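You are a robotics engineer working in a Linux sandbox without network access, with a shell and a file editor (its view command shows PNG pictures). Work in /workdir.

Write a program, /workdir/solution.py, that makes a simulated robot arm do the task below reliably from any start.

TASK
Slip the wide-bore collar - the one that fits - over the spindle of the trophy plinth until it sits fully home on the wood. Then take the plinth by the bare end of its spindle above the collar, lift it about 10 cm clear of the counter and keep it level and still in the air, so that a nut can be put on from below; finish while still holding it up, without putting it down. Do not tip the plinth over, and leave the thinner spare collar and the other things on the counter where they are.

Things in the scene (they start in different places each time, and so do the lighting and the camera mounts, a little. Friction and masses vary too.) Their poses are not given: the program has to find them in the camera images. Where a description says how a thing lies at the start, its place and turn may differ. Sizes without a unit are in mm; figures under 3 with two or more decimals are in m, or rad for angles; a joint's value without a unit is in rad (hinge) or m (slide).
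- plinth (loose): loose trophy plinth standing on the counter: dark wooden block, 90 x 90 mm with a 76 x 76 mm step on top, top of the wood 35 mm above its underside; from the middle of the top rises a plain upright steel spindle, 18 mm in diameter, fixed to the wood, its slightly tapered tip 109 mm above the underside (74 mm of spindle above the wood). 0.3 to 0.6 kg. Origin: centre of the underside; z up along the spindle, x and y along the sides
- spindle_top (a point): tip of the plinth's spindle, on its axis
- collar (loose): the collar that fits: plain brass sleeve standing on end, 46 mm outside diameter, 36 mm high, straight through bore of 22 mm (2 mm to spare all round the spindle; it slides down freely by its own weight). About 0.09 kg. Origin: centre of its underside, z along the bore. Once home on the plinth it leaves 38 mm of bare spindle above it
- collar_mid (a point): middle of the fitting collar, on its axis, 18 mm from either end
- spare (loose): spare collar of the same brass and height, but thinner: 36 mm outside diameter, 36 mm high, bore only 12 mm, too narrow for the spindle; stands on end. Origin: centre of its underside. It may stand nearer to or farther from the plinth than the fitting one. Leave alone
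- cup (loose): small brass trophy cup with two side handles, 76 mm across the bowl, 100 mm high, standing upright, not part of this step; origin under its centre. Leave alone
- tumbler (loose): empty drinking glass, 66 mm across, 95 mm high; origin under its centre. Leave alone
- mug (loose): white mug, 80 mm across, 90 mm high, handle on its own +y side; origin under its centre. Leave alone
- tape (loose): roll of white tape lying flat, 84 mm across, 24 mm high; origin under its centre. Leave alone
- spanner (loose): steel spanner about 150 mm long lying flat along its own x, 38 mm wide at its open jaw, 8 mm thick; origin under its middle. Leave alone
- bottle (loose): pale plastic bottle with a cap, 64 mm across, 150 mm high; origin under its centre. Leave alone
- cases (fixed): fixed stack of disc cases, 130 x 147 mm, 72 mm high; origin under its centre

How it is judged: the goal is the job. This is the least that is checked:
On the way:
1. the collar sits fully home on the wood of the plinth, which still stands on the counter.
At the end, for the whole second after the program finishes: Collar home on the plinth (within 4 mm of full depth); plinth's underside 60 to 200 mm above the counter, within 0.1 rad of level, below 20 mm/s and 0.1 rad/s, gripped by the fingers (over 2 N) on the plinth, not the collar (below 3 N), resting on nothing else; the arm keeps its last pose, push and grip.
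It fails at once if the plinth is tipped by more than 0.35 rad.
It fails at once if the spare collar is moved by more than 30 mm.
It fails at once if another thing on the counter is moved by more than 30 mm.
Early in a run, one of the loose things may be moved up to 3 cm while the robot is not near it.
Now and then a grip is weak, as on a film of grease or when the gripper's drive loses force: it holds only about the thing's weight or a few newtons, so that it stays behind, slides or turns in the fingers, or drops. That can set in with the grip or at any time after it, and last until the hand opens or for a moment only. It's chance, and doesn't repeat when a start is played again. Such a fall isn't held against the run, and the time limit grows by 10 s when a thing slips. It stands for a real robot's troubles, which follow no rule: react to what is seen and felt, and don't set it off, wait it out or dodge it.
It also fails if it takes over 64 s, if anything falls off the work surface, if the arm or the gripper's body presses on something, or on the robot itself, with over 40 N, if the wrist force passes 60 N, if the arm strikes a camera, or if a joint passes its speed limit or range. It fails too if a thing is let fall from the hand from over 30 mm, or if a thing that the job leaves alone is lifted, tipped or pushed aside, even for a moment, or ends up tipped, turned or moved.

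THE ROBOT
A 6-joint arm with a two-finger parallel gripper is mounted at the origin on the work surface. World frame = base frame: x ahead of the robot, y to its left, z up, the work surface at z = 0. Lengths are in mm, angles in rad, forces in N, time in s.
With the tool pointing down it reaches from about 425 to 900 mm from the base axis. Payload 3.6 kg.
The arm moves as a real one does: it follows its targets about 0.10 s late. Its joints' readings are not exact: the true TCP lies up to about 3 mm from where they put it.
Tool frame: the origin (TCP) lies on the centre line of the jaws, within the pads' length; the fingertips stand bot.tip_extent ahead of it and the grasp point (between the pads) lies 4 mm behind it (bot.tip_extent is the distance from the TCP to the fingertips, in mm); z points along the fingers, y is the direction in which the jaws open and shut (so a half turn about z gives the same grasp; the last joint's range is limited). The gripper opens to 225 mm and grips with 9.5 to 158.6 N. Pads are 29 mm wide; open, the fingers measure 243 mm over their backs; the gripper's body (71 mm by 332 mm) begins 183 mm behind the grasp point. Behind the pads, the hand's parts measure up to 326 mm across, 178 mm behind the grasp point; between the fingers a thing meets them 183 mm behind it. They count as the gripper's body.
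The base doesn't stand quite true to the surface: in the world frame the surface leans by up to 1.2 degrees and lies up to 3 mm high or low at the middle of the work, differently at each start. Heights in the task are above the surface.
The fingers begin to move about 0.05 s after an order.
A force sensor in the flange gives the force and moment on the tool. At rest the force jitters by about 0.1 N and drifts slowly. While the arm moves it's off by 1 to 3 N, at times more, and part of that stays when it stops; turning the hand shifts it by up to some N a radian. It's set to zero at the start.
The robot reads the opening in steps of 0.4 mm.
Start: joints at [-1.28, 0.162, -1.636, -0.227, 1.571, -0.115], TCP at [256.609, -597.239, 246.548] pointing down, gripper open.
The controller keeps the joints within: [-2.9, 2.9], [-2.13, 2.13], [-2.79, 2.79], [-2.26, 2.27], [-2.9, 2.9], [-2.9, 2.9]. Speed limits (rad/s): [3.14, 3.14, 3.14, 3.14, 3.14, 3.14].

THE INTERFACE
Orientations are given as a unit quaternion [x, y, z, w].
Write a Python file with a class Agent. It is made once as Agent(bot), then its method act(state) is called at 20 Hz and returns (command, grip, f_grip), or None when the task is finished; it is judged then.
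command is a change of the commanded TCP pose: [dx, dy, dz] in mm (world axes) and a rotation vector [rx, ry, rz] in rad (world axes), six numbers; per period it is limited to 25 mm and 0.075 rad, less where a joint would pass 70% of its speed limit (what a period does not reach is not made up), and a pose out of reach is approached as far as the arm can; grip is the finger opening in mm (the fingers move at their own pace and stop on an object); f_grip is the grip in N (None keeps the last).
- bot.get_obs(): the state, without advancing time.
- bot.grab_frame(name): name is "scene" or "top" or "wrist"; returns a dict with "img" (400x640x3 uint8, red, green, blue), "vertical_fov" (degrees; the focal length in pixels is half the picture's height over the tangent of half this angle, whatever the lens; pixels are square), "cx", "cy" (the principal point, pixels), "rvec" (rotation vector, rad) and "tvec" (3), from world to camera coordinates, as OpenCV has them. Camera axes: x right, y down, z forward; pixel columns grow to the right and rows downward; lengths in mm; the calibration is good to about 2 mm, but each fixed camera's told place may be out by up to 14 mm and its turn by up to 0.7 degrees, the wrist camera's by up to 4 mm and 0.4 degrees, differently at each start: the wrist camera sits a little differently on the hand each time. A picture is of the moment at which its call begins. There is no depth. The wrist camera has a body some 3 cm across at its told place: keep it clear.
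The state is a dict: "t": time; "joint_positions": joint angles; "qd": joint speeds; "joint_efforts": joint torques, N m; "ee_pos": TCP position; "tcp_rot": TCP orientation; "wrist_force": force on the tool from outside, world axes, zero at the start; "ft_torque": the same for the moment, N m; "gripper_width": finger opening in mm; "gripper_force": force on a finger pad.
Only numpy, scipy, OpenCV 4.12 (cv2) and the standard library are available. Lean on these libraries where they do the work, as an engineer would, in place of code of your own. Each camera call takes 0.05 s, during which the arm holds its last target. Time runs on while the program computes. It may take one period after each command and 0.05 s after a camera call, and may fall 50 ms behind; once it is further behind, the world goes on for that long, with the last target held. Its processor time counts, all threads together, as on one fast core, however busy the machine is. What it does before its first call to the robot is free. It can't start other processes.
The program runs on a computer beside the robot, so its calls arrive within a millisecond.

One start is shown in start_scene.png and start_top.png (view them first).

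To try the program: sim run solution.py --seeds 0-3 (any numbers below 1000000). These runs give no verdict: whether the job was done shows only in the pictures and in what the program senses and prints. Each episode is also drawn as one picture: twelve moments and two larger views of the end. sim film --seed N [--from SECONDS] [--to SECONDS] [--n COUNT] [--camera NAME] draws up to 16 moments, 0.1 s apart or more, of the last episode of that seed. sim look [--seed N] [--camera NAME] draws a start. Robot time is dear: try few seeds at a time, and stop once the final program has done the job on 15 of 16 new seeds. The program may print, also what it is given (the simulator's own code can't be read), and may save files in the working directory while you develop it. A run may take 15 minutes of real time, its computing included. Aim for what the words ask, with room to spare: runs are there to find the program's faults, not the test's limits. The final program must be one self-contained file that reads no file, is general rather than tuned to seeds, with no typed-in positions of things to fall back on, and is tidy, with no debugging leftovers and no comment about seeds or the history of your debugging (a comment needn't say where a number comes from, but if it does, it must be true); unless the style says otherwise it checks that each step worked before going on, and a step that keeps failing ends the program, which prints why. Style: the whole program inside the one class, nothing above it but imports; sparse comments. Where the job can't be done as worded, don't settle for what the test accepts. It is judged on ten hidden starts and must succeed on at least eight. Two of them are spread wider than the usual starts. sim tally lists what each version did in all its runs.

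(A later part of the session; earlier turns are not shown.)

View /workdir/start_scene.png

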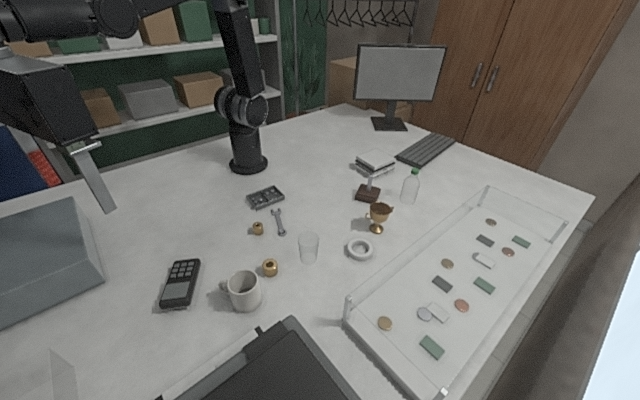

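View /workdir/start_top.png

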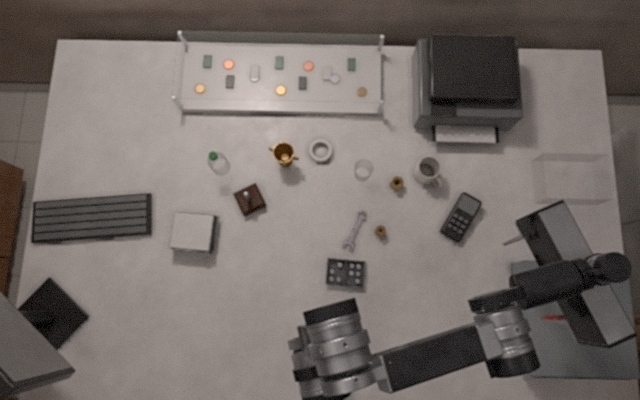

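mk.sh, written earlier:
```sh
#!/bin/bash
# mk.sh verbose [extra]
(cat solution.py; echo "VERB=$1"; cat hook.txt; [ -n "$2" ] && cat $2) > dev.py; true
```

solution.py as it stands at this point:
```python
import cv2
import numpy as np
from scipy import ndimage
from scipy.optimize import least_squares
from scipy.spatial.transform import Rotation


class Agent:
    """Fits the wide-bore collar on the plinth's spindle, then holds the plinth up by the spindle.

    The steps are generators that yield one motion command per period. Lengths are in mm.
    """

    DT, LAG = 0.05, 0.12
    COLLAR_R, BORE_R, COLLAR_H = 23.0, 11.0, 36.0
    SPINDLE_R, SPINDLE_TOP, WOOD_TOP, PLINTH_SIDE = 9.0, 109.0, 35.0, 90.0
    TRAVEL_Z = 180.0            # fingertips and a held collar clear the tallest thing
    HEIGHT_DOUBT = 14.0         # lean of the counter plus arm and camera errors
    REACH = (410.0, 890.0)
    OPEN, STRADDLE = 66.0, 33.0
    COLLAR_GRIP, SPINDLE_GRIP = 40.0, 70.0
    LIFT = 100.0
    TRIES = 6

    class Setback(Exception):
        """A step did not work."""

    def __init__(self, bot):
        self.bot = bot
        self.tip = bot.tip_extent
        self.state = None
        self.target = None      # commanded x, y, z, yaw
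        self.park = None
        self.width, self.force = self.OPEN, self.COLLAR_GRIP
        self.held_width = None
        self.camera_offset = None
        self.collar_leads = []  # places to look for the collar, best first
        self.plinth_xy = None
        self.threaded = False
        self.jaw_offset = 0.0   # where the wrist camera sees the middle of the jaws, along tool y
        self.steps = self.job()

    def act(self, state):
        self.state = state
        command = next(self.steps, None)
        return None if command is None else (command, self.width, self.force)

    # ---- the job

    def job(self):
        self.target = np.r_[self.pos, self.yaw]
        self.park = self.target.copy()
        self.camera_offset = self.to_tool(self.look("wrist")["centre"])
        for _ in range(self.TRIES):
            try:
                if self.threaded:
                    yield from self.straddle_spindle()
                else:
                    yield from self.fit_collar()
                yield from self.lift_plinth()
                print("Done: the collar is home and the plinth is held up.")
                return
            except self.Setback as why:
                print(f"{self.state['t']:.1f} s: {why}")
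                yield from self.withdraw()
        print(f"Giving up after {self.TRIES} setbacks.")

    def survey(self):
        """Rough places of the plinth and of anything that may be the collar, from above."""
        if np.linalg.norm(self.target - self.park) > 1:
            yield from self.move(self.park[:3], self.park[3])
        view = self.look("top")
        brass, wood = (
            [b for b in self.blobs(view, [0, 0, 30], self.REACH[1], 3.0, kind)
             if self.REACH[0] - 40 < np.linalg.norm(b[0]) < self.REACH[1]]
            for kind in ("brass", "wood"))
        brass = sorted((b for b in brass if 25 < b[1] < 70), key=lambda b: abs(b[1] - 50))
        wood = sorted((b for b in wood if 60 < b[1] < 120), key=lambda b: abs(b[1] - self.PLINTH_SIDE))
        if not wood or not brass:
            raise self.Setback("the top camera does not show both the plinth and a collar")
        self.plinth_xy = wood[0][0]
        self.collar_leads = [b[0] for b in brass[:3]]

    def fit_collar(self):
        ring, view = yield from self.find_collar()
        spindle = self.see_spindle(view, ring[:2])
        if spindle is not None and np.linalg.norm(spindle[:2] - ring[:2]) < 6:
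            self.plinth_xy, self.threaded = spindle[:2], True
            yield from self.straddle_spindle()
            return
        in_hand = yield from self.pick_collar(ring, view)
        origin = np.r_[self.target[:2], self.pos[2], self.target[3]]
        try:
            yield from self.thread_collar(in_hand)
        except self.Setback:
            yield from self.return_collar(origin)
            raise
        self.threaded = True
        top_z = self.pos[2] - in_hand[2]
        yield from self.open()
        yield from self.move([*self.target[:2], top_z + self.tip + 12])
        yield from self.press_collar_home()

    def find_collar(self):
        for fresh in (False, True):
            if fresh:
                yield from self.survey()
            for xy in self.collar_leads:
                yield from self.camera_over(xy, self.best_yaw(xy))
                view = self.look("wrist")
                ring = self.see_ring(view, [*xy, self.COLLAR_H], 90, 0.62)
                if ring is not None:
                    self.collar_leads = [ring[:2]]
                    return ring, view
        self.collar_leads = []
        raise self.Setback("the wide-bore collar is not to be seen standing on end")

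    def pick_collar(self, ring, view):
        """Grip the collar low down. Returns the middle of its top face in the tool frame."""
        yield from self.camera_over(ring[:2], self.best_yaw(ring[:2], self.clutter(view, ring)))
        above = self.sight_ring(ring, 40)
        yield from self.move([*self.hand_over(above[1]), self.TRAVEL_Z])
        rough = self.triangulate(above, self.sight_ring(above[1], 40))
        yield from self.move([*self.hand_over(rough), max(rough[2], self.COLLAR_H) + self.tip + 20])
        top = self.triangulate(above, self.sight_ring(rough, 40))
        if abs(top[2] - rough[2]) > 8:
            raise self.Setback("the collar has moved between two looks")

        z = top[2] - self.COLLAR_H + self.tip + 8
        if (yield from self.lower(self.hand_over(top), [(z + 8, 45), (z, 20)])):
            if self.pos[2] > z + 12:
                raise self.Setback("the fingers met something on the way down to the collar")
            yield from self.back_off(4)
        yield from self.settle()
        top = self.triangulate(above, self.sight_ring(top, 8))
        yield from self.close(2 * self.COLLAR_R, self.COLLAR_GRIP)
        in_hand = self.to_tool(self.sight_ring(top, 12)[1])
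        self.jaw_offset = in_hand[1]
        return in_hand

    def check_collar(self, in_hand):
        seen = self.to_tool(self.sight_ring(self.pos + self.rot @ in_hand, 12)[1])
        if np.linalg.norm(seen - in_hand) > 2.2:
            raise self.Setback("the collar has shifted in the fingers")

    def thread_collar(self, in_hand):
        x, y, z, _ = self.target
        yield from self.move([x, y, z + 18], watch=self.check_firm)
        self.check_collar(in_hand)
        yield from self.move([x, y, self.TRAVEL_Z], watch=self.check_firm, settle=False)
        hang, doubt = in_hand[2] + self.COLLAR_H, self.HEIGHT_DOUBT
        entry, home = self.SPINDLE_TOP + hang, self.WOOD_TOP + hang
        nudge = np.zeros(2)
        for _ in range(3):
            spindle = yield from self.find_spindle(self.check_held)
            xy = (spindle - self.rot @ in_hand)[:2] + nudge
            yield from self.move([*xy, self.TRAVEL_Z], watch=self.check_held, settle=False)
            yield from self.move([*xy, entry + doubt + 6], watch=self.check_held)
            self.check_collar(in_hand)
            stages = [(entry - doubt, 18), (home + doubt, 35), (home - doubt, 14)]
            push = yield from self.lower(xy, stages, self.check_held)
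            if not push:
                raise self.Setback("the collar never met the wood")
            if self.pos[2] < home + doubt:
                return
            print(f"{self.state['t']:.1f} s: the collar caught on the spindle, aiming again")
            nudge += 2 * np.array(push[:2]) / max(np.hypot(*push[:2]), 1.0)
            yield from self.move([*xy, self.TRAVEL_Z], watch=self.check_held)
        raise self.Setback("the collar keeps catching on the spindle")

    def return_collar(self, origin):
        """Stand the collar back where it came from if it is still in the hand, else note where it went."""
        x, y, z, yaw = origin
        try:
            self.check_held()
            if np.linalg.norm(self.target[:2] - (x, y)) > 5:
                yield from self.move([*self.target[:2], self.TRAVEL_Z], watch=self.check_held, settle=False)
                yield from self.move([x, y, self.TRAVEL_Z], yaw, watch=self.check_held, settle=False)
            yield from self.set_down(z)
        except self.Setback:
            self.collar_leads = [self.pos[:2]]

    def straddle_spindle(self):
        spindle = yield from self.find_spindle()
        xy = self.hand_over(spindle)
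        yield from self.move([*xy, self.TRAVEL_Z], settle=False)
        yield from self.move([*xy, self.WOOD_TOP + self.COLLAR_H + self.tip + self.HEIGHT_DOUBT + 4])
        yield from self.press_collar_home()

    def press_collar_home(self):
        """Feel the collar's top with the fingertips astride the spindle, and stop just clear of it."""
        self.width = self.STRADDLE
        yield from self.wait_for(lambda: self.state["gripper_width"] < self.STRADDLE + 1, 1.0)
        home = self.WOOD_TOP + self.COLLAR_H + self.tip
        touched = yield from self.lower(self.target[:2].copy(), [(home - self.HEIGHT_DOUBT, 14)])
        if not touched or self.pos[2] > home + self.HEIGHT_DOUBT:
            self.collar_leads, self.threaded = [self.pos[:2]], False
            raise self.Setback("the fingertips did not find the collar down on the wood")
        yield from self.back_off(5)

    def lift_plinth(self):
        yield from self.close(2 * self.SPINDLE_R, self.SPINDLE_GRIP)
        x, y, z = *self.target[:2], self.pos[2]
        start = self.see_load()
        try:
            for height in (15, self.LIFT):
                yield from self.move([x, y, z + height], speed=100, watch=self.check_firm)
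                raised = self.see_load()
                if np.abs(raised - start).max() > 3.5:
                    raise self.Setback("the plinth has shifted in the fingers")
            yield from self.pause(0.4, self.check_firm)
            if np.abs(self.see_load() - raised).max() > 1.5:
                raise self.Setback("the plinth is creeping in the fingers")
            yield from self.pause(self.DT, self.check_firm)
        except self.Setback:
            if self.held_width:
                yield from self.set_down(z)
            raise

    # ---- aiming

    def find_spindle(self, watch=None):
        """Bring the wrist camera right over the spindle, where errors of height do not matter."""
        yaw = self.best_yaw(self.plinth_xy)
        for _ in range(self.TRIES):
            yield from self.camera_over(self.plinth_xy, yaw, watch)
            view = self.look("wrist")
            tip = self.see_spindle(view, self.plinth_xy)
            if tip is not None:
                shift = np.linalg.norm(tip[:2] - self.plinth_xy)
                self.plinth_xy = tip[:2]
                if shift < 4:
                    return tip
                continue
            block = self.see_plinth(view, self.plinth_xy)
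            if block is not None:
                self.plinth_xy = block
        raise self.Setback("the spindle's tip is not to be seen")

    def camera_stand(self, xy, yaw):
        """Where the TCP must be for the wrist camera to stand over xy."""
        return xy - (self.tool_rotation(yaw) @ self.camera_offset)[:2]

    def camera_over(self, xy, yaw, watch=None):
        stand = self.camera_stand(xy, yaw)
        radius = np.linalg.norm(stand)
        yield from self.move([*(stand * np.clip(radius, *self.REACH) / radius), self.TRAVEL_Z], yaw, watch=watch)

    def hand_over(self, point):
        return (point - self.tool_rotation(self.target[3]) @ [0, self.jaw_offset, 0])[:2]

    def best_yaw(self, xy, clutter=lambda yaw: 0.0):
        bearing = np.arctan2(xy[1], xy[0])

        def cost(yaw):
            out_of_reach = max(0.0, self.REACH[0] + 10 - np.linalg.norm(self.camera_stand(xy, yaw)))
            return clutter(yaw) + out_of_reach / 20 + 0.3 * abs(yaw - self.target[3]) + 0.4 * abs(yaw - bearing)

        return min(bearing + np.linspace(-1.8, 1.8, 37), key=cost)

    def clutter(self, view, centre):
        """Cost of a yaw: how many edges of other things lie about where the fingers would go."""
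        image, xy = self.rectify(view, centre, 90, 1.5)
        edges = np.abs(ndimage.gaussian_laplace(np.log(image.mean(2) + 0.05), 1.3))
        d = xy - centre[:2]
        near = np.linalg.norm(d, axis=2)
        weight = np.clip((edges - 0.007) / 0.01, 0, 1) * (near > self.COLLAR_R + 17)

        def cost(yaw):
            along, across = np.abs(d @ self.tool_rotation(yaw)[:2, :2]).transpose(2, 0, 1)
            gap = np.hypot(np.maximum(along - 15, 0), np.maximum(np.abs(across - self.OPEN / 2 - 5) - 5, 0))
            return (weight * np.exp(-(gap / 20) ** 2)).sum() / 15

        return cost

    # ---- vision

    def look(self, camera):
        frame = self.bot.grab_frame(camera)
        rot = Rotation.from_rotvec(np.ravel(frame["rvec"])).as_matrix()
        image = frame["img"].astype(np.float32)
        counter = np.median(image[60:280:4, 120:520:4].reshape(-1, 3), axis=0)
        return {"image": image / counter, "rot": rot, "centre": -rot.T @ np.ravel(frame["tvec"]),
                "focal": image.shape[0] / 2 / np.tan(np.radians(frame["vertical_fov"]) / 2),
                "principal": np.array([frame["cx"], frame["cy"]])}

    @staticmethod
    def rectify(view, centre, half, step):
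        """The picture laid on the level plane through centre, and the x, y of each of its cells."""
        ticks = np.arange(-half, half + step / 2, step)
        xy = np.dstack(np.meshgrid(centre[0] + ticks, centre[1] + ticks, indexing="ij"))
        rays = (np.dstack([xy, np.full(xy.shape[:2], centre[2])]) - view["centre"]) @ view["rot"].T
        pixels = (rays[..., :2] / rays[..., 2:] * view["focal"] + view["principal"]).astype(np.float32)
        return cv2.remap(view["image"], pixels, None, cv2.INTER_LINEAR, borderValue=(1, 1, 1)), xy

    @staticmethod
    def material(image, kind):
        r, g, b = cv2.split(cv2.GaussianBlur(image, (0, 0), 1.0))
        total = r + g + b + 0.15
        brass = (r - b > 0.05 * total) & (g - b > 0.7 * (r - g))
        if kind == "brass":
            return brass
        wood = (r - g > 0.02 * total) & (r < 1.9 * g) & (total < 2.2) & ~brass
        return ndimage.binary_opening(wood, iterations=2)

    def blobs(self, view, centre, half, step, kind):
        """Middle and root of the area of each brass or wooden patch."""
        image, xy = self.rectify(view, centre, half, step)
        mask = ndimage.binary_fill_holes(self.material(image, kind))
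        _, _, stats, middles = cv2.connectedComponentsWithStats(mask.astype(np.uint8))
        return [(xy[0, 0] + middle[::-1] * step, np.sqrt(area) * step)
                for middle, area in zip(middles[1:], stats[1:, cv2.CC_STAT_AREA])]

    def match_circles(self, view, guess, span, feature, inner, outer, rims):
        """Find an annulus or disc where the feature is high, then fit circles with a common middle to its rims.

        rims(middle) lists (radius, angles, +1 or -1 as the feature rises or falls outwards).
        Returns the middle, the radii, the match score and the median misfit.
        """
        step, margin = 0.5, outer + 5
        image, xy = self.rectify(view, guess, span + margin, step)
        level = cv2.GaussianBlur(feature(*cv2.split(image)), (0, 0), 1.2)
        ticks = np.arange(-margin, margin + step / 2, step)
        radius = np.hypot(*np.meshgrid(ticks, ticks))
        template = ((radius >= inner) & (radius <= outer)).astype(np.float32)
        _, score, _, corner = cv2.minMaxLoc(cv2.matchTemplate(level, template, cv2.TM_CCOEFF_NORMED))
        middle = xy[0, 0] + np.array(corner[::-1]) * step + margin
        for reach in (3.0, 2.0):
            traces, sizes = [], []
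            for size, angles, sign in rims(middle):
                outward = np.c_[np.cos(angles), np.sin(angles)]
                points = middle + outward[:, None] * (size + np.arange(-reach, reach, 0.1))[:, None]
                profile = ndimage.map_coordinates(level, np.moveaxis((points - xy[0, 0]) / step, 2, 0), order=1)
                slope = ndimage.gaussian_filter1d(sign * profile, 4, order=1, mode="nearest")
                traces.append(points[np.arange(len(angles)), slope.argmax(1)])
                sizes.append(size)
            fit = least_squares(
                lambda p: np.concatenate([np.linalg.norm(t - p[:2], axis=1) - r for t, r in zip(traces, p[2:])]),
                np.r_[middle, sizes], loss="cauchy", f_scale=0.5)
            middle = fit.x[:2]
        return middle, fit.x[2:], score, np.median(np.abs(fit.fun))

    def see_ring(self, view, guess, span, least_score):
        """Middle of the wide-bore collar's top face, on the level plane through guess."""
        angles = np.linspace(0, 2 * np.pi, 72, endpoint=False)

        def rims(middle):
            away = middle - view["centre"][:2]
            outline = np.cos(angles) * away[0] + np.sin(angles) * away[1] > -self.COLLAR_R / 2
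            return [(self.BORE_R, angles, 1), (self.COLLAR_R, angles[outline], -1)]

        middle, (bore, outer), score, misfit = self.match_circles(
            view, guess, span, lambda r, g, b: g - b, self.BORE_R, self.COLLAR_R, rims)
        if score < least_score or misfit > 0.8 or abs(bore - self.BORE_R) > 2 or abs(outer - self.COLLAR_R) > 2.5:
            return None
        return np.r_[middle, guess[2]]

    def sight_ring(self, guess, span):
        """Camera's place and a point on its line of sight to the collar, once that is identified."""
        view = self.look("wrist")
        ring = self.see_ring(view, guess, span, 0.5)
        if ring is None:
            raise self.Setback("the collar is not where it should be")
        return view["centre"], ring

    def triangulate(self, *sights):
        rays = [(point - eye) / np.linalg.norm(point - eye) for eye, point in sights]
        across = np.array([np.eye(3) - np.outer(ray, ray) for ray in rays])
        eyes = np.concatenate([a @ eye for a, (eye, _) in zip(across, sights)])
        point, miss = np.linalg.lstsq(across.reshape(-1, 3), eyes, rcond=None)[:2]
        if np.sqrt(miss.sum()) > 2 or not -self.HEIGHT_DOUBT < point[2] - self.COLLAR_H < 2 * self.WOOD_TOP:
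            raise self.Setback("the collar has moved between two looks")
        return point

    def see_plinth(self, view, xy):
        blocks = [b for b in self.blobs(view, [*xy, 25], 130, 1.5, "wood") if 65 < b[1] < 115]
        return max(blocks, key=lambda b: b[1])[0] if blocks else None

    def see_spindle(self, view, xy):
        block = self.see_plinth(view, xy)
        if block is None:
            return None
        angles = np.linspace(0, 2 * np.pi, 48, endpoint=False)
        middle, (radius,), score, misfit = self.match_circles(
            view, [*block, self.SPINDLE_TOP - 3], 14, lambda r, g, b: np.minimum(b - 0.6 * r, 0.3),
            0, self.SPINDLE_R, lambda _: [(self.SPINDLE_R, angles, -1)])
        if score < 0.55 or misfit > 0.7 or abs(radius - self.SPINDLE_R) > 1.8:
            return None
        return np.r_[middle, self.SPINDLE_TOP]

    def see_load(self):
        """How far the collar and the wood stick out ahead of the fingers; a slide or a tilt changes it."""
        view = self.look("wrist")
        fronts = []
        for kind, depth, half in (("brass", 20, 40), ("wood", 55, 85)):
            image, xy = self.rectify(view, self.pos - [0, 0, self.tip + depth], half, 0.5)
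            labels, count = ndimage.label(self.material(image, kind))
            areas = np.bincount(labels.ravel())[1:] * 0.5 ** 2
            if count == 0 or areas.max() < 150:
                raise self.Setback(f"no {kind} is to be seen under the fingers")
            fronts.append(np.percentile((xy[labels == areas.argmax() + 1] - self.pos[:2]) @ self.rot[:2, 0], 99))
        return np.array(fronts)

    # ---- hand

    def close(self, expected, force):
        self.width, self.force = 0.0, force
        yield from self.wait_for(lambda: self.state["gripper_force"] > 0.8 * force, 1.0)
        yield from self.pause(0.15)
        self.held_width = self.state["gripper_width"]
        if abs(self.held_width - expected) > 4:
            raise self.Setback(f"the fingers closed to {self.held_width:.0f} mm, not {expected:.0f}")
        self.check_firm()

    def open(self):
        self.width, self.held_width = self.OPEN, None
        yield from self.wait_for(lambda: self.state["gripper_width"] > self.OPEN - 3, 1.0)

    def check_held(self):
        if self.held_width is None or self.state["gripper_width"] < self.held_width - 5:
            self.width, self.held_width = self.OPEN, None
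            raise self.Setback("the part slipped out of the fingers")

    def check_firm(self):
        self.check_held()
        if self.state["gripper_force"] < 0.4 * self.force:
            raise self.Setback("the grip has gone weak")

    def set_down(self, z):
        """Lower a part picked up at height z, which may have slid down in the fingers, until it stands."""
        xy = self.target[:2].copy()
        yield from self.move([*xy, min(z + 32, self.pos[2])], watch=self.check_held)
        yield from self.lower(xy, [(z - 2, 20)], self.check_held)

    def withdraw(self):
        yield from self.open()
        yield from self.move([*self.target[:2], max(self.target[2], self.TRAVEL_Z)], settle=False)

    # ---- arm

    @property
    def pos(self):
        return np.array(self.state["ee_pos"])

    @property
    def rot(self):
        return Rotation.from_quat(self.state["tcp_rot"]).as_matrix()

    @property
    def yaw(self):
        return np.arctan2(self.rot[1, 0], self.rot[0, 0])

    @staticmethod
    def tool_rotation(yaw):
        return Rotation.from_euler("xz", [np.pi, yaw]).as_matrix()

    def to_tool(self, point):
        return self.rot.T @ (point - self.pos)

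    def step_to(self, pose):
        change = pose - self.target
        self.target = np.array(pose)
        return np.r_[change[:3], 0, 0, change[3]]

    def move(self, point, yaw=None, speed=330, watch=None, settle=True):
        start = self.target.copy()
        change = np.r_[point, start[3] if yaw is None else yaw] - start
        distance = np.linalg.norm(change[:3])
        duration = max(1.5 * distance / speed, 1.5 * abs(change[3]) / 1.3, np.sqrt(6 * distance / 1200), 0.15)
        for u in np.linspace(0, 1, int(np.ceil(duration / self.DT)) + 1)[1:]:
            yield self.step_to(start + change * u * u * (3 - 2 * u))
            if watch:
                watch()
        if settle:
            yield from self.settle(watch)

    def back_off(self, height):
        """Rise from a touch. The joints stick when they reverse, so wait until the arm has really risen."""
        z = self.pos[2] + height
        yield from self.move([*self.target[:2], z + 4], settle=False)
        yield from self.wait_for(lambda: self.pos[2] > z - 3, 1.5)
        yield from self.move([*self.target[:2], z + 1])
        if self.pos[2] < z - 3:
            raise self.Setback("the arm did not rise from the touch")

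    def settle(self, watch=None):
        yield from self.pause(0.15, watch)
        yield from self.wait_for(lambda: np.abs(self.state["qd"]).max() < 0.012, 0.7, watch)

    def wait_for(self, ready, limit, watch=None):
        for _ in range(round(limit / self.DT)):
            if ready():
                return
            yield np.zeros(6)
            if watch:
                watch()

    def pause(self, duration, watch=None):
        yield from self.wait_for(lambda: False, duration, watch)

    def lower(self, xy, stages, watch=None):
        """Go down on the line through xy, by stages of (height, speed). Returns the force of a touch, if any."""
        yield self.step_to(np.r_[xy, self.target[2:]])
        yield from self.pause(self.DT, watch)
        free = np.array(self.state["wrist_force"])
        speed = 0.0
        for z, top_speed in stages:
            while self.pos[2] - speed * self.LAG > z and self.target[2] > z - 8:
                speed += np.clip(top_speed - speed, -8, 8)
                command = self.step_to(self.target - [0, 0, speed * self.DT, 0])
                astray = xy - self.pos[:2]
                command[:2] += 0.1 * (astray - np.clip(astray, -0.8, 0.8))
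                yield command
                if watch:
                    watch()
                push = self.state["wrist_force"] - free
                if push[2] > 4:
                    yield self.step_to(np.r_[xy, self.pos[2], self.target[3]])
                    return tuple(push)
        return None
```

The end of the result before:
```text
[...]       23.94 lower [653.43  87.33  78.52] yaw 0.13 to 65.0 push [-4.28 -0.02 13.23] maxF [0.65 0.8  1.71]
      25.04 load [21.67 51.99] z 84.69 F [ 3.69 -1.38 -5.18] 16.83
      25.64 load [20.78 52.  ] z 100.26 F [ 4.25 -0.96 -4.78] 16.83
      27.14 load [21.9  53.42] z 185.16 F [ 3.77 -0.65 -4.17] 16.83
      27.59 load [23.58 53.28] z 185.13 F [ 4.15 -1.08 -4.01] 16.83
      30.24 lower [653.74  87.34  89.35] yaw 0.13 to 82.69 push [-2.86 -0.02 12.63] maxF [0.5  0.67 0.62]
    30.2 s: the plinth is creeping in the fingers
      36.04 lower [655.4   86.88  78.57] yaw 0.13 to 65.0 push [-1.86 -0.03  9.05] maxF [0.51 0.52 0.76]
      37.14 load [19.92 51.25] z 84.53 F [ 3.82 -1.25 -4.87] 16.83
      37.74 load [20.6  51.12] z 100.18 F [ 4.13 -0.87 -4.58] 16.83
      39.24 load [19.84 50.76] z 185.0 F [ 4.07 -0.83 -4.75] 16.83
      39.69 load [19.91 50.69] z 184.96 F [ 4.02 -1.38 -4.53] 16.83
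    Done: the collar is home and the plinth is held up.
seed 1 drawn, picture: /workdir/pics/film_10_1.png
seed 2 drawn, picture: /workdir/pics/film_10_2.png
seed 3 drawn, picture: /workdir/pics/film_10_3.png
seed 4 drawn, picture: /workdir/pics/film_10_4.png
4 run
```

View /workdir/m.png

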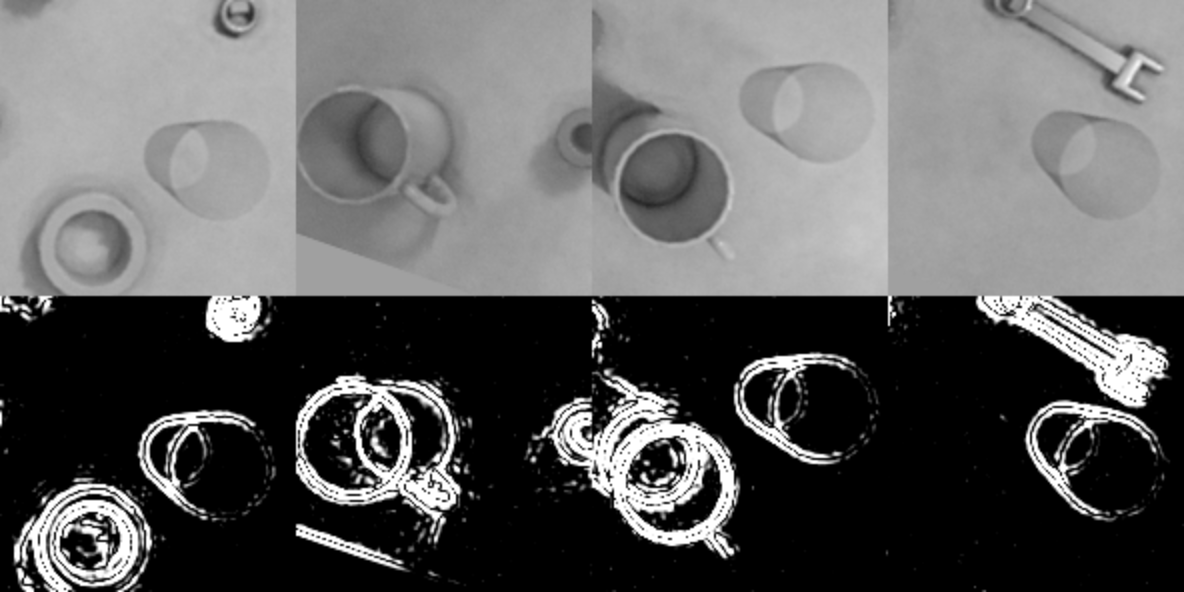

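```bash
cd /workdir; cat > t7.py <<'E'
import pickle,numpy as np,solution,cv2
from scipy import ndimage
class B: tip_extent=8
a=solution.Agent(B());I=[]
for f,t0,t1 in(('48925',24.5,27.7),('48923',17.5,19.7)):
    L,T=pickle.load(open('d/r_%s.pk'%f,'rb'))
    for s,t in T[::2]:
        if t0<s['t']<t1:print(round(s['t'],2),s['ee_pos'].round(1),s['wrist_force'].round(1),round(s['gripper_width'],1),round(s['gripper_force'],1))
for f in('48925','48923','48928','48937'):
    L,T=pickle.load(open('d/r_%s.pk'%f,'rb'))
    for n,s,v in L:
        if s['gripper_force']>60:
            v=dict(v,image=v['image'].astype('f4'));a.state=s
            im,xy=a.rectify(v,a.pos-[0,0,63],85,1.0);m=a.material(im,'wood')
            l,c=ndimage.label(m);big=l==np.bincount(l.ravel())[1:].argmax()+1
            q=(xy[big]-a.pos[:2])@a.rot[:2,:2];P=np.percentile(q,[.5,99.5],axis=0)
            print(f,round(s['t'],1),P[1,0].round(1),(P[1,1]-P[0,1]).round(1),P[:,1].mean().round(1))
            o=np.clip(im*200,0,255);o[big,1]+=60;I.append(o[...,::-1].clip(0,255).astype('u1'))
I+=[I[0]*0]*8
cv2.imwrite('m.png',np.vstack([np.hstack(I[k:k+8]) for k in(0,8,16)]))
E
python3 t7.py
```

View /workdir/m.png

```text
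24.54 [650.5  87.3  84. ] [ 3.6 -1.  -0.4] 32.9 0.0
24.64 [650.5  87.3  84. ] [ 3.6 -1.  -0.5] 32.9 0.0
24.74 [650.9  87.3  84.3] [ 4.1 -0.7 -0.1] 29.9 0.0
24.84 [651.5  87.3  84.6] [ 3.9 -1.8  0.1] 18.3 0.6
24.94 [651.5  87.3  84.6] [ 3.8 -1.1 -3.4] 16.8 70.0
25.04 [651.6  87.3  84.7] [ 3.7 -1.4 -5.2] 16.8 70.0
25.19 [651.9  87.3  84.9] [ 5.1 -0.9 -5.6] 16.8 70.0
25.29 [653.1  87.3  89.3] [ 4.5 -0.9 -5. ] 16.8 70.0
25.39 [653.3  87.3  96.4] [ 3.6 -0.7 -3.5] 16.8 70.0
25.49 [653.4  87.3 100.3] [ 4.1 -1.3 -3.2] 16.8 70.0
25.59 [652.8  87.3 100.4] [ 4.1 -0.8 -4.7] 16.8 70.0
25.74 [652.4  87.3 100.1] [ 4.3 -1.2 -4.4] 16.8 70.0
25.84 [651.9  87.3 100.5] [ 3.9 -1.5 -6.1] 16.8 70.0
25.94 [652.1  87.3 103.7] [ 4.4 -1.2 -5.2] 16.8 70.0
26.04 [652.2  87.3 109.2] [ 4.7 -1.4 -4.8] 16.8 70.0
26.14 [652.3  87.3 116.4] [ 4.2 -0.4 -4.8] 16.8 70.0
26.24 [652.4  87.3 125. ] [ 4.2 -0.8 -7. ] 16.8 73.1
26.34 [652.3  87.3 134.1] [ 3.1 -0.8 -5.6] 16.8 70.0
26.44 [652.4  87.3 143.9] [ 3.5 -1.4 -4.3] 16.8 70.0
26.54 [652.4  87.3 153.6] [ 3.8 -1.3 -4.5] 16.8 70.0
26.64 [652.4  87.3 162.7] [ 4.  -1.3 -4.2] 16.8 70.0
26.74 [652.4  87.3 170.9] [ 4.4 -1.  -4.3] 16.8 70.0
26.84 [652.4  87.3 177.6] [ 4.  -1.3 -4.1] 16.8 70.0
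26.94 [652.4  87.3 182.4] [ 3.7 -1.1 -3.9] 16.8 70.0
27.04 [652.4  87.3 184.9] [ 3.8 -1.1 -3.6] 16.8 70.0
27.14 [652.2  87.3 185.2] [ 3.8 -0.6 -4.2] 16.8 70.0
27.29 [652.2  87.3 185.1] [ 4.2 -1.  -4.1] 16.8 70.0
27.39 [652.2  87.3 185.1] [ 4.2 -1.  -4.1] 16.8 70.0
27.49 [652.2  87.3 185.1] [ 4.2 -0.9 -4.2] 16.8 70.0
27.59 [652.2  87.3 185.1] [ 4.1 -1.1 -4. ] 16.8 70.0
17.57 [467.1  80.4  80. ] [ 0.5  1.7 -0.2] 44.5 25.6
17.67 [467.1  80.4  76.5] [-0.1  1.6 -0.4] 44.5 25.6
17.77 [467.1  80.1  73. ] [-0.   1.2 -0.8] 44.5 25.6
17.87 [467.1  80.1  69.5] [ 0.3  1.7 -0. ] 44.5 25.6
17.97 [467.   80.1  66.2] [ 0.4  1.4 -0.7] 44.5 25.6
18.07 [467.   80.1  64. ] [0.4 1.4 0. ] 44.5 25.6
18.17 [467.1  80.1  62.5] [0.7 1.5 0. ] 44.5 25.6
18.27 [467.1  80.1  61.2] [0.2 1.9 0.2] 44.5 25.6
18.37 [467.1  80.1  59.8] [0.3 1.6 0.4] 44.5 25.6
18.47 [467.1  80.1  58.4] [0.2 1.8 0.5] 44.5 25.6
18.57 [467.1  80.1  57. ] [ 0.3  2.  -0.5] 44.5 25.6
18.67 [467.1  80.1  55.6] [ 0.6  1.4 -0.1] 44.5 25.6
18.77 [467.1  80.1  54.2] [ 0.7  1.7 -0.2] 44.5 25.6
18.87 [467.1  80.1  52.8] [ 0.6  1.8 -0.1] 44.5 25.6
18.97 [467.1  80.1  51.4] [ 0.3  2.1 -0.3] 44.5 25.6
19.07 [467.1  80.1  50. ] [-0.2  1.4 -0.2] 44.5 25.6
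19.17 [467.4  80.1  48.8] [-0.5  0.4  3.2] 44.5 25.6
19.27 [467.4  80.1  47.4] [0.  0.2 3. ] 44.5 25.6
19.37 [467.4  80.1  46. ] [0.6 0.8 2.8] 44.5 25.6
19.47 [467.3  80.1  44.6] [1.  1.2 3. ] 44.5 25.6
19.57 [467.9  80.1  43.6] [-2.   0.3 13.6] 44.5 40.0
19.67 [468.6  80.1  43.6] [-3.2  1.3 14. ] 44.5 40.0
48925 25.0 53.5 104.2 0.1
48925 25.6 53.6 104.0 0.1
48925 27.1 54.7 104.0 0.0
48925 27.6 54.7 103.5 0.2
48925 37.1 53.3 104.6 0.2
48925 37.7 53.2 104.1 0.1
48925 39.2 52.6 103.8 0.2
48925 39.7 52.5 103.8 0.2
48923 23.0 56.5 112.6 0.7
48923 23.6 56.8 112.0 1.5
48923 25.1 56.5 111.2 1.5
48923 25.5 56.6 111.2 1.5
48928 26.1 56.3 111.0 -3.7
48928 26.7 55.7 110.8 -3.8
48928 28.2 55.8 110.9 -3.8
48928 28.6 55.7 111.1 -3.7
48937 23.4 51.3 98.6 0.1
48937 24.0 51.2 98.5 0.1
48937 25.5 51.0 99.4 0.7
48937 25.9 50.8 99.2 0.8
```

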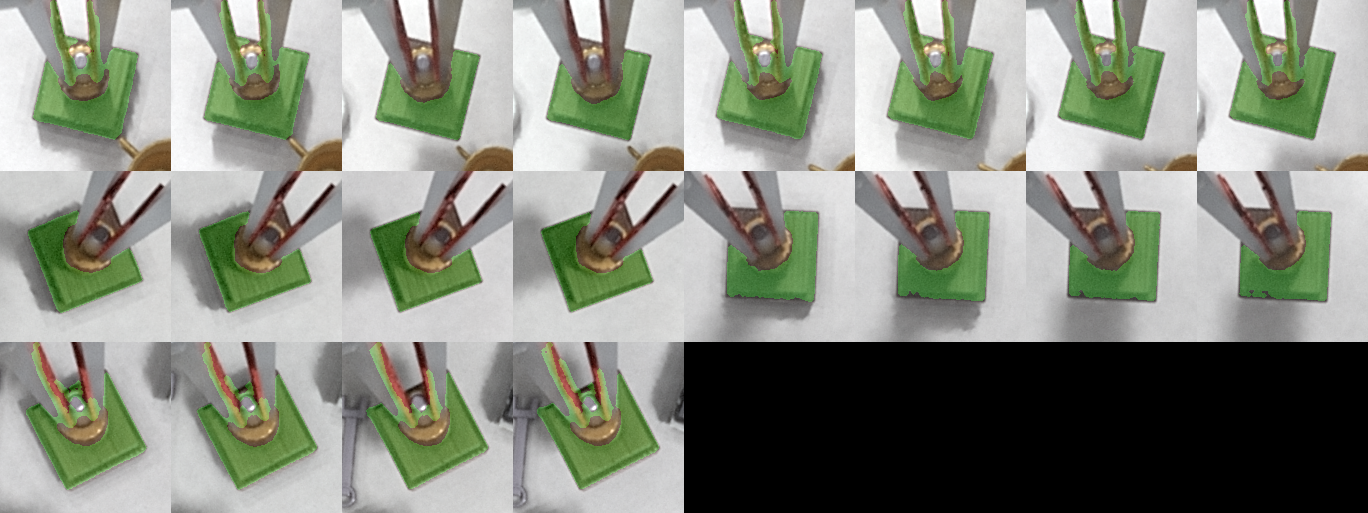

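```bash
cd /workdir; python3 - <<'E'
s=open('solution.py').read()
def sub(a,b,new):
    global s
    i=s.index(a); j=s.index(b,i); s=s[:i]+new+s[j:]
def rep(a,b):
    global s
    assert s.count(a)==1,a; s=s.replace(a,b)
sub("    def see_load","    # ---- hand",'''    def see_load(self):
        """Front, width and middle of the wood's outline under the fingers; a slide or a tilt changes them."""
        image, xy = self.rectify(self.look("wrist"), self.pos - [0, 0, self.tip + 55], 85, 1.0)
        labels, count = ndimage.label(self.material(image, "wood"))
        areas = np.bincount(labels.ravel())[1:]
        if count == 0 or areas.max() < 1500:
            raise self.Setback("the plinth is not to be seen under the fingers")
        wood = (xy[labels == areas.argmax() + 1] - self.pos[:2]) @ self.rot[:2, :2]
        (_, left), (front, right) = np.percentile(wood, [0.5, 99.5], axis=0)
        return np.array([front, right - left, (left + right) / 2])

''')
rep("< 0.4 * self.force","< 0.8 * self.force")
rep("> 0.8 * force, 1.0","> 0.9 * force, 0.8")
rep("top_z + self.tip + 12","top_z + self.tip + 17")
rep("np.abs(raised - start).max() > 3.5","np.abs(raised - start).max() > 4")
open('solution.py','w').write(s)
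h=open('hook.txt').read()
h=h.replace("if s.held_width: s.P('inhand',s.to_tool(r[1]))","if s.held_width: s.P('inhand',s.to_tool(r[1]))\n        elif VERB: s.P('ring',r[1])")
h=h.replace("        r=super().act(st);","        if s.held_width and st['gripper_force']<.9*s.force and getattr(s,'wk',-9)<st['t']-1: s.wk=st['t']; print('  WEAK',round(st['t'],2),round(st['gripper_force'],1),st['ee_pos'].round())\n        r=super().act(st);")
h=h.replace("if VERB or r[2]<.78 or r[3]>.4","if r[2]<.74 or r[3]>.45")
open('hook.txt','w').write(h)
E
rm d/r_*; ./mk.sh 1; sim run dev.py --seeds 4-9 | grep -v drawn
```

```text
seed 4: ran (29.35 s)
  peaks (forces smoothed over 0.04 s; joint_speed as a share of its limit): {'wrist_N': 12.91, 'joint_speed': 0.42}
  printed:
    id 48925
      3.50 ring [ 620.88 -340.27   36.  ]
      4.45 ring [ 611.76 -323.8    36.  ]
    4.5 s: the collar has moved between two looks
      7.05 ring [ 611.86 -324.3    36.  ]
      8.00 ring [ 611.72 -323.74   36.  ]
      8.00 tri [ 611.83 -324.01   36.39]
      9.10 ring [ 612.13 -324.2    36.39]
      9.10 tri [ 611.85 -324.27   35.35]
      10.60 lower [ 612.01 -324.4    17.31] yaw 0.11 to 15.35 push None maxF [1.39 0.96 1.31]
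      10.75 ring [ 612.02 -324.38   35.35]
      10.75 tri [ 611.86 -324.35   34.89]
      11.25 inhand [ -0.13   0.24 -19.33]
      11.85 inhand [ -0.09   0.27 -19.33]
      16.80 inhand [ -0.09   0.5  -19.33]
      21.60 lower [654.38  87.21  48.52] yaw 0.13 to 37.67 push [-1.55  0.42  7.65] maxF [0.87 0.82 0.95]
      24.30 lower [653.28  87.19  78.54] yaw 0.13 to 65.0 push [-4.06 -0.24 11.07] maxF [0.7  0.53 2.07]
      25.40 load [ 53.99 104.34   0.16] z 84.55 F [ 3.53 -1.   -5.63] 16.83
      26.00 load [5.3890e+01 1.0421e+02 7.0000e-02] z 100.18 F [ 3.67 -0.87 -4.16] 16.83
      27.50 load [ 54.78 105.12   0.17] z 185.02 F [ 4.12 -1.18 -4.25] 16.83
      27.95 load [5.4870e+01 1.0525e+02 7.0000e-02] z 184.99 F [ 4.14 -1.21 -4.34] 16.83
    Done: the collar is home and the plinth is held up.
seed 5: ran (25.93 s, 0.08 s of it while the program computed)
  peaks (forces smoothed over 0.04 s; joint_speed as a share of its limit): {'wrist_N': 13.61, 'joint_speed': 0.44}
  printed:
    id 48927
      3.78 ring [ 484.84 -214.36   36.  ]
      4.68 ring [ 486.5  -214.69   36.  ]
      4.68 tri [ 485.58 -214.16   32.29]
      5.88 ring [ 486.28 -214.     32.29]
      5.88 tri [ 485.56 -214.16   32.16]
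      7.48 lower [ 485.69 -214.21   13.71] yaw -1.32 to 12.16 push None maxF [0.88 0.53 0.8 ]
      7.63 ring [ 486.28 -214.54   32.16]
      7.63 tri [ 485.48 -214.18   30.41]
      8.08 inhand [ -0.18   1.36 -18.49]
      8.68 inhand [ -0.15   1.36 -18.49]
      13.33 inhand [  0.1    1.09 -18.49]
      17.88 lower [431.53 115.38  52.58] yaw -0.94 to 38.51 push [-4.81  0.38 11.44] maxF [1.37 0.92 0.9 ]
      20.88 lower [430.79 115.62  78.9 ] yaw -0.94 to 65.0 push [-1.65 -1.36 10.62] maxF [1.98 0.6  1.93]
      21.98 load [ 53.64 106.45   0.97] z 85.86 F [-0.52 -0.67 -1.96] 16.83
      22.58 load [ 52.89 106.49   1.26] z 100.72 F [-0.75 -0.63 -5.22] 16.83
      24.08 load [ 52.46 105.3    1.25] z 186.34 F [-0.68 -0.66 -5.39] 16.83
      24.53 load [ 52.4  105.15   1.31] z 186.29 F [-0.62 -0.67 -5.22] 16.83
    Done: the collar is home and the plinth is held up.
seed 6: ran (28.72 s, 0.07 s of it while the program computed)
  peaks (forces smoothed over 0.04 s; joint_speed as a share of its limit): {'wrist_N': 13.68, 'joint_speed': 0.5}
  printed:
    id 48932
      3.02 ring [ 471.12 -181.02   36.  ]
      4.03 ring [ 452.08 -189.15   36.  ]
    4.0 s: the collar has moved between two looks
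      6.08 ring [ 454.21 -191.56   36.  ]
      7.03 ring [ 452.85 -190.78   36.  ]
      7.03 tri [ 454.14 -191.09   42.21]
      8.22 ring [ 454.32 -191.     42.21]
      8.22 tri [ 454.16 -191.28   41.52]
      9.72 lower [ 454.29 -191.41   23.12] yaw 0.1 to 21.52 push None maxF [0.89 0.74 1.03]
      9.88 ring [ 454.35 -191.26   41.52]
      9.88 tri [ 454.17 -191.41   40.92]
      10.38 inhand [ 1.000e-02  1.220e+00 -1.954e+01]
      11.07 inhand [  0.19   1.19 -19.54]
      16.27 inhand [ -0.13   1.78 -19.54]
      20.38 lower [429.65 240.28  58.16] yaw -0.2 to 37.46 push [-2.16 -0.39 10.52] maxF [0.71 0.91 1.3 ]
      23.62 lower [428.79 239.98  82.13] yaw -0.2 to 65.0 push [-2.09 -1.08 11.86] maxF [1.1  0.63 1.87]
      24.77 load [49.7  98.87  0.74] z 88.37 F [-3.56 -1.05 -1.14] 16.83
      25.38 load [49.87 98.78  0.7 ] z 103.91 F [-3.92 -0.01 -3.73] 16.83
      26.88 load [49.23 98.55  0.78] z 188.86 F [-3.73 -0.11 -3.78] 16.83
      27.32 load [49.09 98.63  0.78] z 188.81 F [-3.99 -0.31 -3.74] 16.83
    Done: the collar is home and the plinth is held up.
seed 7: ran (26.26 s, 0.06 s of it while the program computed)
  peaks (forces smoothed over 0.04 s; joint_speed as a share of its limit): {'wrist_N': 10.7, 'joint_speed': 0.47}
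  printed:
    id 48947
      4.11 ring [ 449.62 -216.07   36.  ]
      5.06 ring [ 450.11 -215.13   36.  ]
      5.06 tri [ 449.53 -215.7    32.55]
      6.26 ring [ 449.58 -215.46   32.55]
      6.26 tri [ 449.55 -215.8    32.15]
      7.86 lower [ 449.62 -216.13   13.69] yaw 0.26 to 12.15 push None maxF [0.99 1.02 1.36]
      8.01 ring [ 450.   -215.46   32.15]
      8.01 tri [ 449.56 -215.86   30.52]
      8.51 inhand [-1.000e-02 -3.700e-01 -1.859e+01]
      9.16 inhand [ -0.25  -0.42 -18.58]
      14.11 inhand [ -0.24  -0.52 -18.59]
      18.51 lower [575.5  219.07  54.89] yaw 0.36 to 38.41 push [-1.09 -0.48  7.42] maxF [0.91 0.89 1.28]
      21.26 lower [574.24 218.9   83.18] yaw 0.36 to 65.0 push [-2.78  0.51  9.59] maxF [1.09 0.47 1.7 ]
      22.31 load [49.71 91.94 -1.34] z 88.7 F [-3.59  1.13 -2.25] 16.83
      22.91 load [49.48 91.56 -1.1 ] z 104.61 F [-3.04  1.29 -4.06] 16.83
      24.41 load [49.07 90.99 -1.  ] z 189.17 F [-3.05  0.96 -4.45] 16.83
      24.86 load [49.08 91.04 -1.02] z 189.12 F [-3.21  0.97 -4.06] 16.83
    Done: the collar is home and the plinth is held up.
seed 8: ran (26.7 s)
  peaks (forces smoothed over 0.04 s; joint_speed as a share of its limit): {'wrist_N': 12.18, 'joint_speed': 0.43}
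  printed:
    id 48906
      4.00 ring [ 493.5  -238.54   36.  ]
      4.95 ring [ 492.36 -237.53   36.  ]
      4.95 tri [ 493.07 -237.92   37.78]
      6.15 ring [ 492.65 -237.3    37.78]
      6.15 tri [ 493.06 -237.92   37.67]
      7.65 lower [ 493.22 -238.11   20.  ] yaw 0.65 to 17.67 push None maxF [1.08 1.21 0.86]
      7.80 ring [ 492.75 -237.34   37.67]
      7.80 tri [ 493.07 -237.97   37.32]
      8.25 inhand [  0.08  -0.5  -19.11]
      8.85 inhand [  0.09  -0.52 -19.11]
      14.05 inhand [  0.48  -0.32 -19.11]
      18.65 lower [536.   286.8   51.79] yaw 0.48 to 37.89 push [-1.53 -0.28 10.7 ] maxF [0.64 0.93 3.52]
      21.70 lower [534.72 286.74  76.64] yaw 0.48 to 65.0 push [-3.75 -0.71 11.26] maxF [1.   0.96 1.4 ]
      22.75 load [ 57.04 108.51  -0.83] z 82.13 F [ 7.5   1.52 -3.8 ] 16.83
      23.35 load [ 57.44 108.07  -0.64] z 97.93 F [ 7.46  2.04 -6.28] 16.83
      24.85 load [ 56.54 108.05  -0.67] z 182.61 F [ 7.32  1.94 -5.86] 16.83
      25.30 load [ 56.57 108.08  -0.69] z 182.57 F [ 7.71  2.07 -6.1 ] 16.83
    Done: the collar is home and the plinth is held up.
seed 9: ran (26.75 s, 0.05 s of it while the program computed)
  peaks (forces smoothed over 0.04 s; joint_speed as a share of its limit): {'wrist_N': 10.77, 'joint_speed': 0.47}
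  printed:
    id 48918
      4.50 ring [552.8  -13.61  36.  ]
      5.40 ring [553.5  -12.59  36.  ]
      5.40 tri [553.28 -13.27  38.01]
      6.60 ring [553.67 -12.81  38.01]
      6.60 tri [553.28 -13.26  38.46]
      8.10 lower [553.41 -13.44  20.22] yaw -0.93 to 18.46 push None maxF [0.77 0.84 0.91]
      8.25 ring [553.94 -13.21  38.46]
      8.25 tri [553.26 -13.26  37.32]
      8.70 inhand [ -0.33   1.83 -18.88]
      9.30 inhand [ -0.25   1.88 -18.88]
      13.85 inhand [  0.73   1.89 -18.88]
      18.40 lower [548.01 140.55  52.44] yaw 0.25 to 38.12 push [-2.11 -0.    9.47] maxF [0.83 1.15 1.03]
      21.60 lower [546.78 140.69  75.46] yaw 0.25 to 65.0 push [-3.62 -0.02 11.06] maxF [1.67 0.51 2.21]
      22.80 load [ 57.69 114.04   2.12] z 81.99 F [-1.47  3.06 -3.21] 16.83
      23.40 load [ 57.45 113.81   1.99] z 97.36 F [-1.78  3.52 -4.98] 16.83
      24.90 load [ 57.41 112.96   2.18] z 182.47 F [-1.81  3.   -4.98] 16.83
      25.35 load [ 57.38 113.41   1.95] z 182.42 F [-2.04  2.97 -4.91] 16.83
    Done: the collar is home and the plinth is held up.
6 run
```

```bash
cd /workdir; cat > inj.txt <<'E'

Dev = Agent
class Agent(Dev):
    fired=None; aimed=False
    def act(s,st):
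        r=super().act(st)
        if r is None: return r
        p=st['ee_pos']
        if s.fired is None and s.held_width:
            col=s.held_width>30
            d=np.linalg.norm(p[:2]-s.plinth_xy)
            if (MODE=='transit' and col and p[2]>170 and d<230) or (MODE=='spindle' and col and d<8 and p[2]<112) or (MODE=='plinth' and not col and p[2]>150) or (MODE=='over' and col and d<8 and p[2]<160):
                s.fired=st['t']; s.w0=s.held_width; print('INJECT',st['t'],p.round())
        if s.fired and st['t']<s.fired+.27: return r[0],s.w0+3,r[2]
        return r
    def find_spindle(s,*a):
        r=yield from super().find_spindle(*a)
        if MODE=='aim' and not s.aimed: s.aimed=True; r=r+[5,5,0]
        return r
E
for m in "transit 10-12" "spindle 13" "plinth 14" "aim 15" "over 16"; do set -- $m; ./mk.sh 0 inj.txt; echo "MODE='$1'" >> dev.py; echo "== $1"; sim run dev.py --seeds $2 | grep -v -e inhand -e load; done
```

```text
== transit
seed 10: ran (55.15 s)
  peaks (forces smoothed over 0.04 s; joint_speed as a share of its limit): {'wrist_N': 5.46, 'joint_speed': 0.49}
  printed:
    id 48931
      7.35 lower [ 576.95 -186.58   14.68] yaw -0.71 to 12.85 push None maxF [1.09 0.86 1.12]
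    INJECT 10.35 [550. -27. 181.]
      WEAK 10.45 0.0 [545.   5. 181.]
    10.8 s: the part slipped out of the fingers
      12.25 mc 9 [494.54 160.19] [ 9.1  21.98] 0.5 0.22
      19.35 mc 11 [493.28 158.9 ] [ 9.07 21.89] 0.5 0.25
      21.00 mc 12 [446.8  -65.41] [ 9.54 21.55] 0.39 0.04
    21.0 s: the wide-bore collar is not to be seen standing on end
      27.55 mc 14 [492.71 158.95] [ 9.12 21.89] 0.5 0.25
      29.15 mc 15 [446.81 -65.28] [ 9.55 21.55] 0.39 0.04
    29.1 s: the wide-bore collar is not to be seen standing on end
      35.70 mc 17 [492.98 159.29] [ 9.1  21.93] 0.5 0.3
      37.30 mc 18 [446.9  -65.05] [ 9.53 21.55] 0.39 0.04
    37.3 s: the wide-bore collar is not to be seen standing on end
      43.85 mc 20 [493.24 159.31] [ 9.04 21.94] 0.5 0.25
      45.50 mc 21 [446.86 -65.53] [ 9.51 21.55] 0.39 0.04
    45.5 s: the wide-bore collar is not to be seen standing on end
      52.05 mc 23 [493.36 159.23] [ 9.13 21.92] 0.5 0.31
      53.65 mc 24 [446.9  -65.03] [ 9.52 21.56] 0.39 0.04
    53.6 s: the wide-bore collar is not to be seen standing on end
    Giving up after 6 setbacks.
seed 11: ran (60.32 s, 0.22 s of it while the program computed)
  peaks (forces smoothed over 0.04 s; joint_speed as a share of its limit): {'wrist_N': 5.29, 'joint_speed': 0.49}
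  printed:
    id 48921
      8.47 lower [ 487.49 -174.37   14.67] yaw 0.27 to 13.06 push None maxF [1.26 0.82 0.66]
    INJECT 11.5167 [454. -21. 183.]
      WEAK 11.62 0.0 [446.  11. 183.]
    12.0 s: the part slipped out of the fingers
      14.22 mc 9 [447.98 148.84] [12.64 21.94] 0.54 0.47
      21.62 mc 11 [437.71 155.27] [ 9.14 21.87] 0.52 0.29
      24.27 mc 12 [ 512.46 -361.36] [ 9.5  21.55] 0.37 0.08
    24.3 s: the wide-bore collar is not to be seen standing on end
      30.22 mc 14 [437.77 155.49] [ 9.22 21.88] 0.52 0.35
      32.87 mc 15 [ 592.65 -436.53] [10.96 21.86] 0.39 0.69
    32.9 s: the wide-bore collar is not to be seen standing on end
      38.82 mc 17 [437.92 155.44] [12.84 21.86] 0.52 0.26
      41.47 mc 18 [ 512.47 -361.49] [ 9.5  21.56] 0.37 0.05
    41.5 s: the wide-bore collar is not to be seen standing on end
      47.48 mc 20 [437.88 155.45] [ 9.1  21.86] 0.52 0.27
      50.13 mc 21 [ 512.05 -361.09] [ 9.47 21.54] 0.37 0.06
    50.1 s: the wide-bore collar is not to be seen standing on end
      56.17 mc 23 [437.92 155.44] [ 9.13 21.91] 0.52 0.35
      58.82 mc 24 [ 512.41 -361.3 ] [ 9.5  21.56] 0.37 0.05
    58.8 s: the wide-bore collar is not to be seen standing on end
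    Giving up after 6 setbacks.
seed 12: ran (41.68 s, 0.07 s of it while the program computed)
  peaks (forces smoothed over 0.04 s; joint_speed as a share of its limit): {'wrist_N': 7.06, 'joint_speed': 0.45}
  printed:
    id 48930
      8.47 lower [ 625.51 -150.73   23.99] yaw -1.64 to 22.04 push None maxF [0.83 0.77 1.3 ]
    INJECT 11.625 [520.   5. 183.]
      WEAK 11.72 0.0 [502.  31. 184.]
    12.1 s: the part slipped out of the fingers
      13.38 mc 9 [414.93 193.58] [ 9.88 23.55] 0.45 0.58
      19.73 mc 11 [ 529.96 -189.4 ] [ 9.5  21.55] 0.41 0.07
    19.7 s: the wide-bore collar is not to be seen standing on end
      24.82 mc 13 [ 530.33 -189.31] [ 9.48 21.54] 0.41 0.07
    24.8 s: the wide-bore collar is not to be seen standing on end
      29.98 mc 15 [ 530.41 -189.43] [ 9.49 21.55] 0.41 0.07
    30.0 s: the wide-bore collar is not to be seen standing on end
      35.08 mc 17 [ 529.94 -189.41] [ 9.5  21.57] 0.41 0.08
    35.1 s: the wide-bore collar is not to be seen standing on end
      40.17 mc 19 [ 530.3  -189.33] [ 9.49 21.56] 0.41 0.07
    40.2 s: the wide-bore collar is not to be seen standing on end
    Giving up after 6 setbacks.
seed 10 drawn, picture: /workdir/pics/film_19_10.png
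seed 11 drawn, picture: /workdir/pics/film_19_11.png
seed 12 drawn, picture: /workdir/pics/film_19_12.png
3 run
== spindle
seed 13: ran (28.1 s)
  peaks (forces smoothed over 0.04 s; joint_speed as a share of its limit): {'wrist_N': 13.02, 'joint_speed': 0.43}
  printed:
    id 48928
      7.00 lower [ 531.17 -379.23   18.21] yaw -1.42 to 15.86 push None maxF [0.81 0.6  1.09]
    INJECT 16.45 [518. 210. 111.]
      WEAK 16.55 0.0 [518. 210. 109.]
    16.9 s: the part slipped out of the fingers
      22.95 lower [518.23 210.42  79.2 ] yaw 0.38 to 65.0 push [-2.29 -0.69 11.13] maxF [0.54 0.7  0.61]
    Done: the collar is home and the plinth is held up.
seed 13 drawn, picture: /workdir/pics/film_20_13.png
1 run
== plinth
seed 14: ran (35.4 s)
  peaks (forces smoothed over 0.04 s; joint_speed as a share of its limit): {'wrist_N': 12.3, 'joint_speed': 0.42}
  printed:
    id 48935
      7.05 lower [ 586.61 -194.94   18.22] yaw -0.12 to 16.75 push None maxF [1.22 1.31 1.12]
      18.10 lower [416.5   79.25  47.91] yaw -1.11 to 36.33 push [-1.66 -0.33 11.42] maxF [0.91 1.1  0.84]
      21.15 lower [414.98  79.23  76.07] yaw -1.11 to 65.0 push [-0.58 -0.32  5.18] maxF [1.07 0.51 1.74]
    INJECT 23.8 [414.  79. 152.]
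      WEAK 23.9 0.0 [414.  79. 162.]
    24.2 s: the part slipped out of the fingers
      30.30 lower [411.18  79.91  76.03] yaw -1.31 to 65.0 push [-1.48 -0.35  6.57] maxF [0.68 0.61 0.65]
    Done: the collar is home and the plinth is held up.
seed 14 drawn, picture: /workdir/pics/film_21_14.png
1 run
== aim
seed 15: ran (32.15 s, 0.05 s of it while the program computed)
  peaks (forces smoothed over 0.04 s; joint_speed as a share of its limit): {'wrist_N': 12.06, 'joint_speed': 0.43}
  printed:
    id 48935
      8.15 lower [ 587.19 -191.38   10.49] yaw -1.32 to 8.99 push None maxF [0.72 1.47 1.11]
      16.10 lower [461.87 231.31 122.69] yaw 0.48 to 38.1 push [-2.4  -0.08  7.31] maxF [0.87 1.15 0.86]
    16.1 s: the collar caught on the spindle, aiming again
      24.20 lower [454.81 226.19  49.88] yaw 0.47 to 38.1 push [-2.04 -1.2   6.52] maxF [1.38 0.98 0.68]
      27.05 lower [454.07 226.34  78.53] yaw 0.47 to 65.0 push [-3.62  1.17 10.72] maxF [0.83 0.73 2.02]
    Done: the collar is home and the plinth is held up.
seed 15 drawn, picture: /workdir/pics/film_22_15.png
1 run
== over
seed 16: ran (25.17 s, 0.07 s of it while the program computed)
  peaks (forces smoothed over 0.04 s; joint_speed as a share of its limit): {'wrist_N': 11.9, 'joint_speed': 0.48}
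  printed:
    id 48910
      7.17 lower [ 494.66 -272.53   21.51] yaw -1.66 to 20.07 push None maxF [0.69 0.69 0.78]
    INJECT 13.725 [401. 228. 158.]
      WEAK 13.82 0.0 [401. 228. 151.]
      14.12 mc 11 [413.53 214.04] [10.56 23.57] 0.47 0.3
    14.2 s: the collar is not where it should be
      20.12 lower [397.95 226.12  79.02] yaw -0.58 to 65.0 push [-3.36 -2.   12.61] maxF [0.62 0.5  0.53]
    Done: the collar is home and the plinth is held up.
seed 16 drawn, picture: /workdir/pics/film_23_16.png
1 run
```

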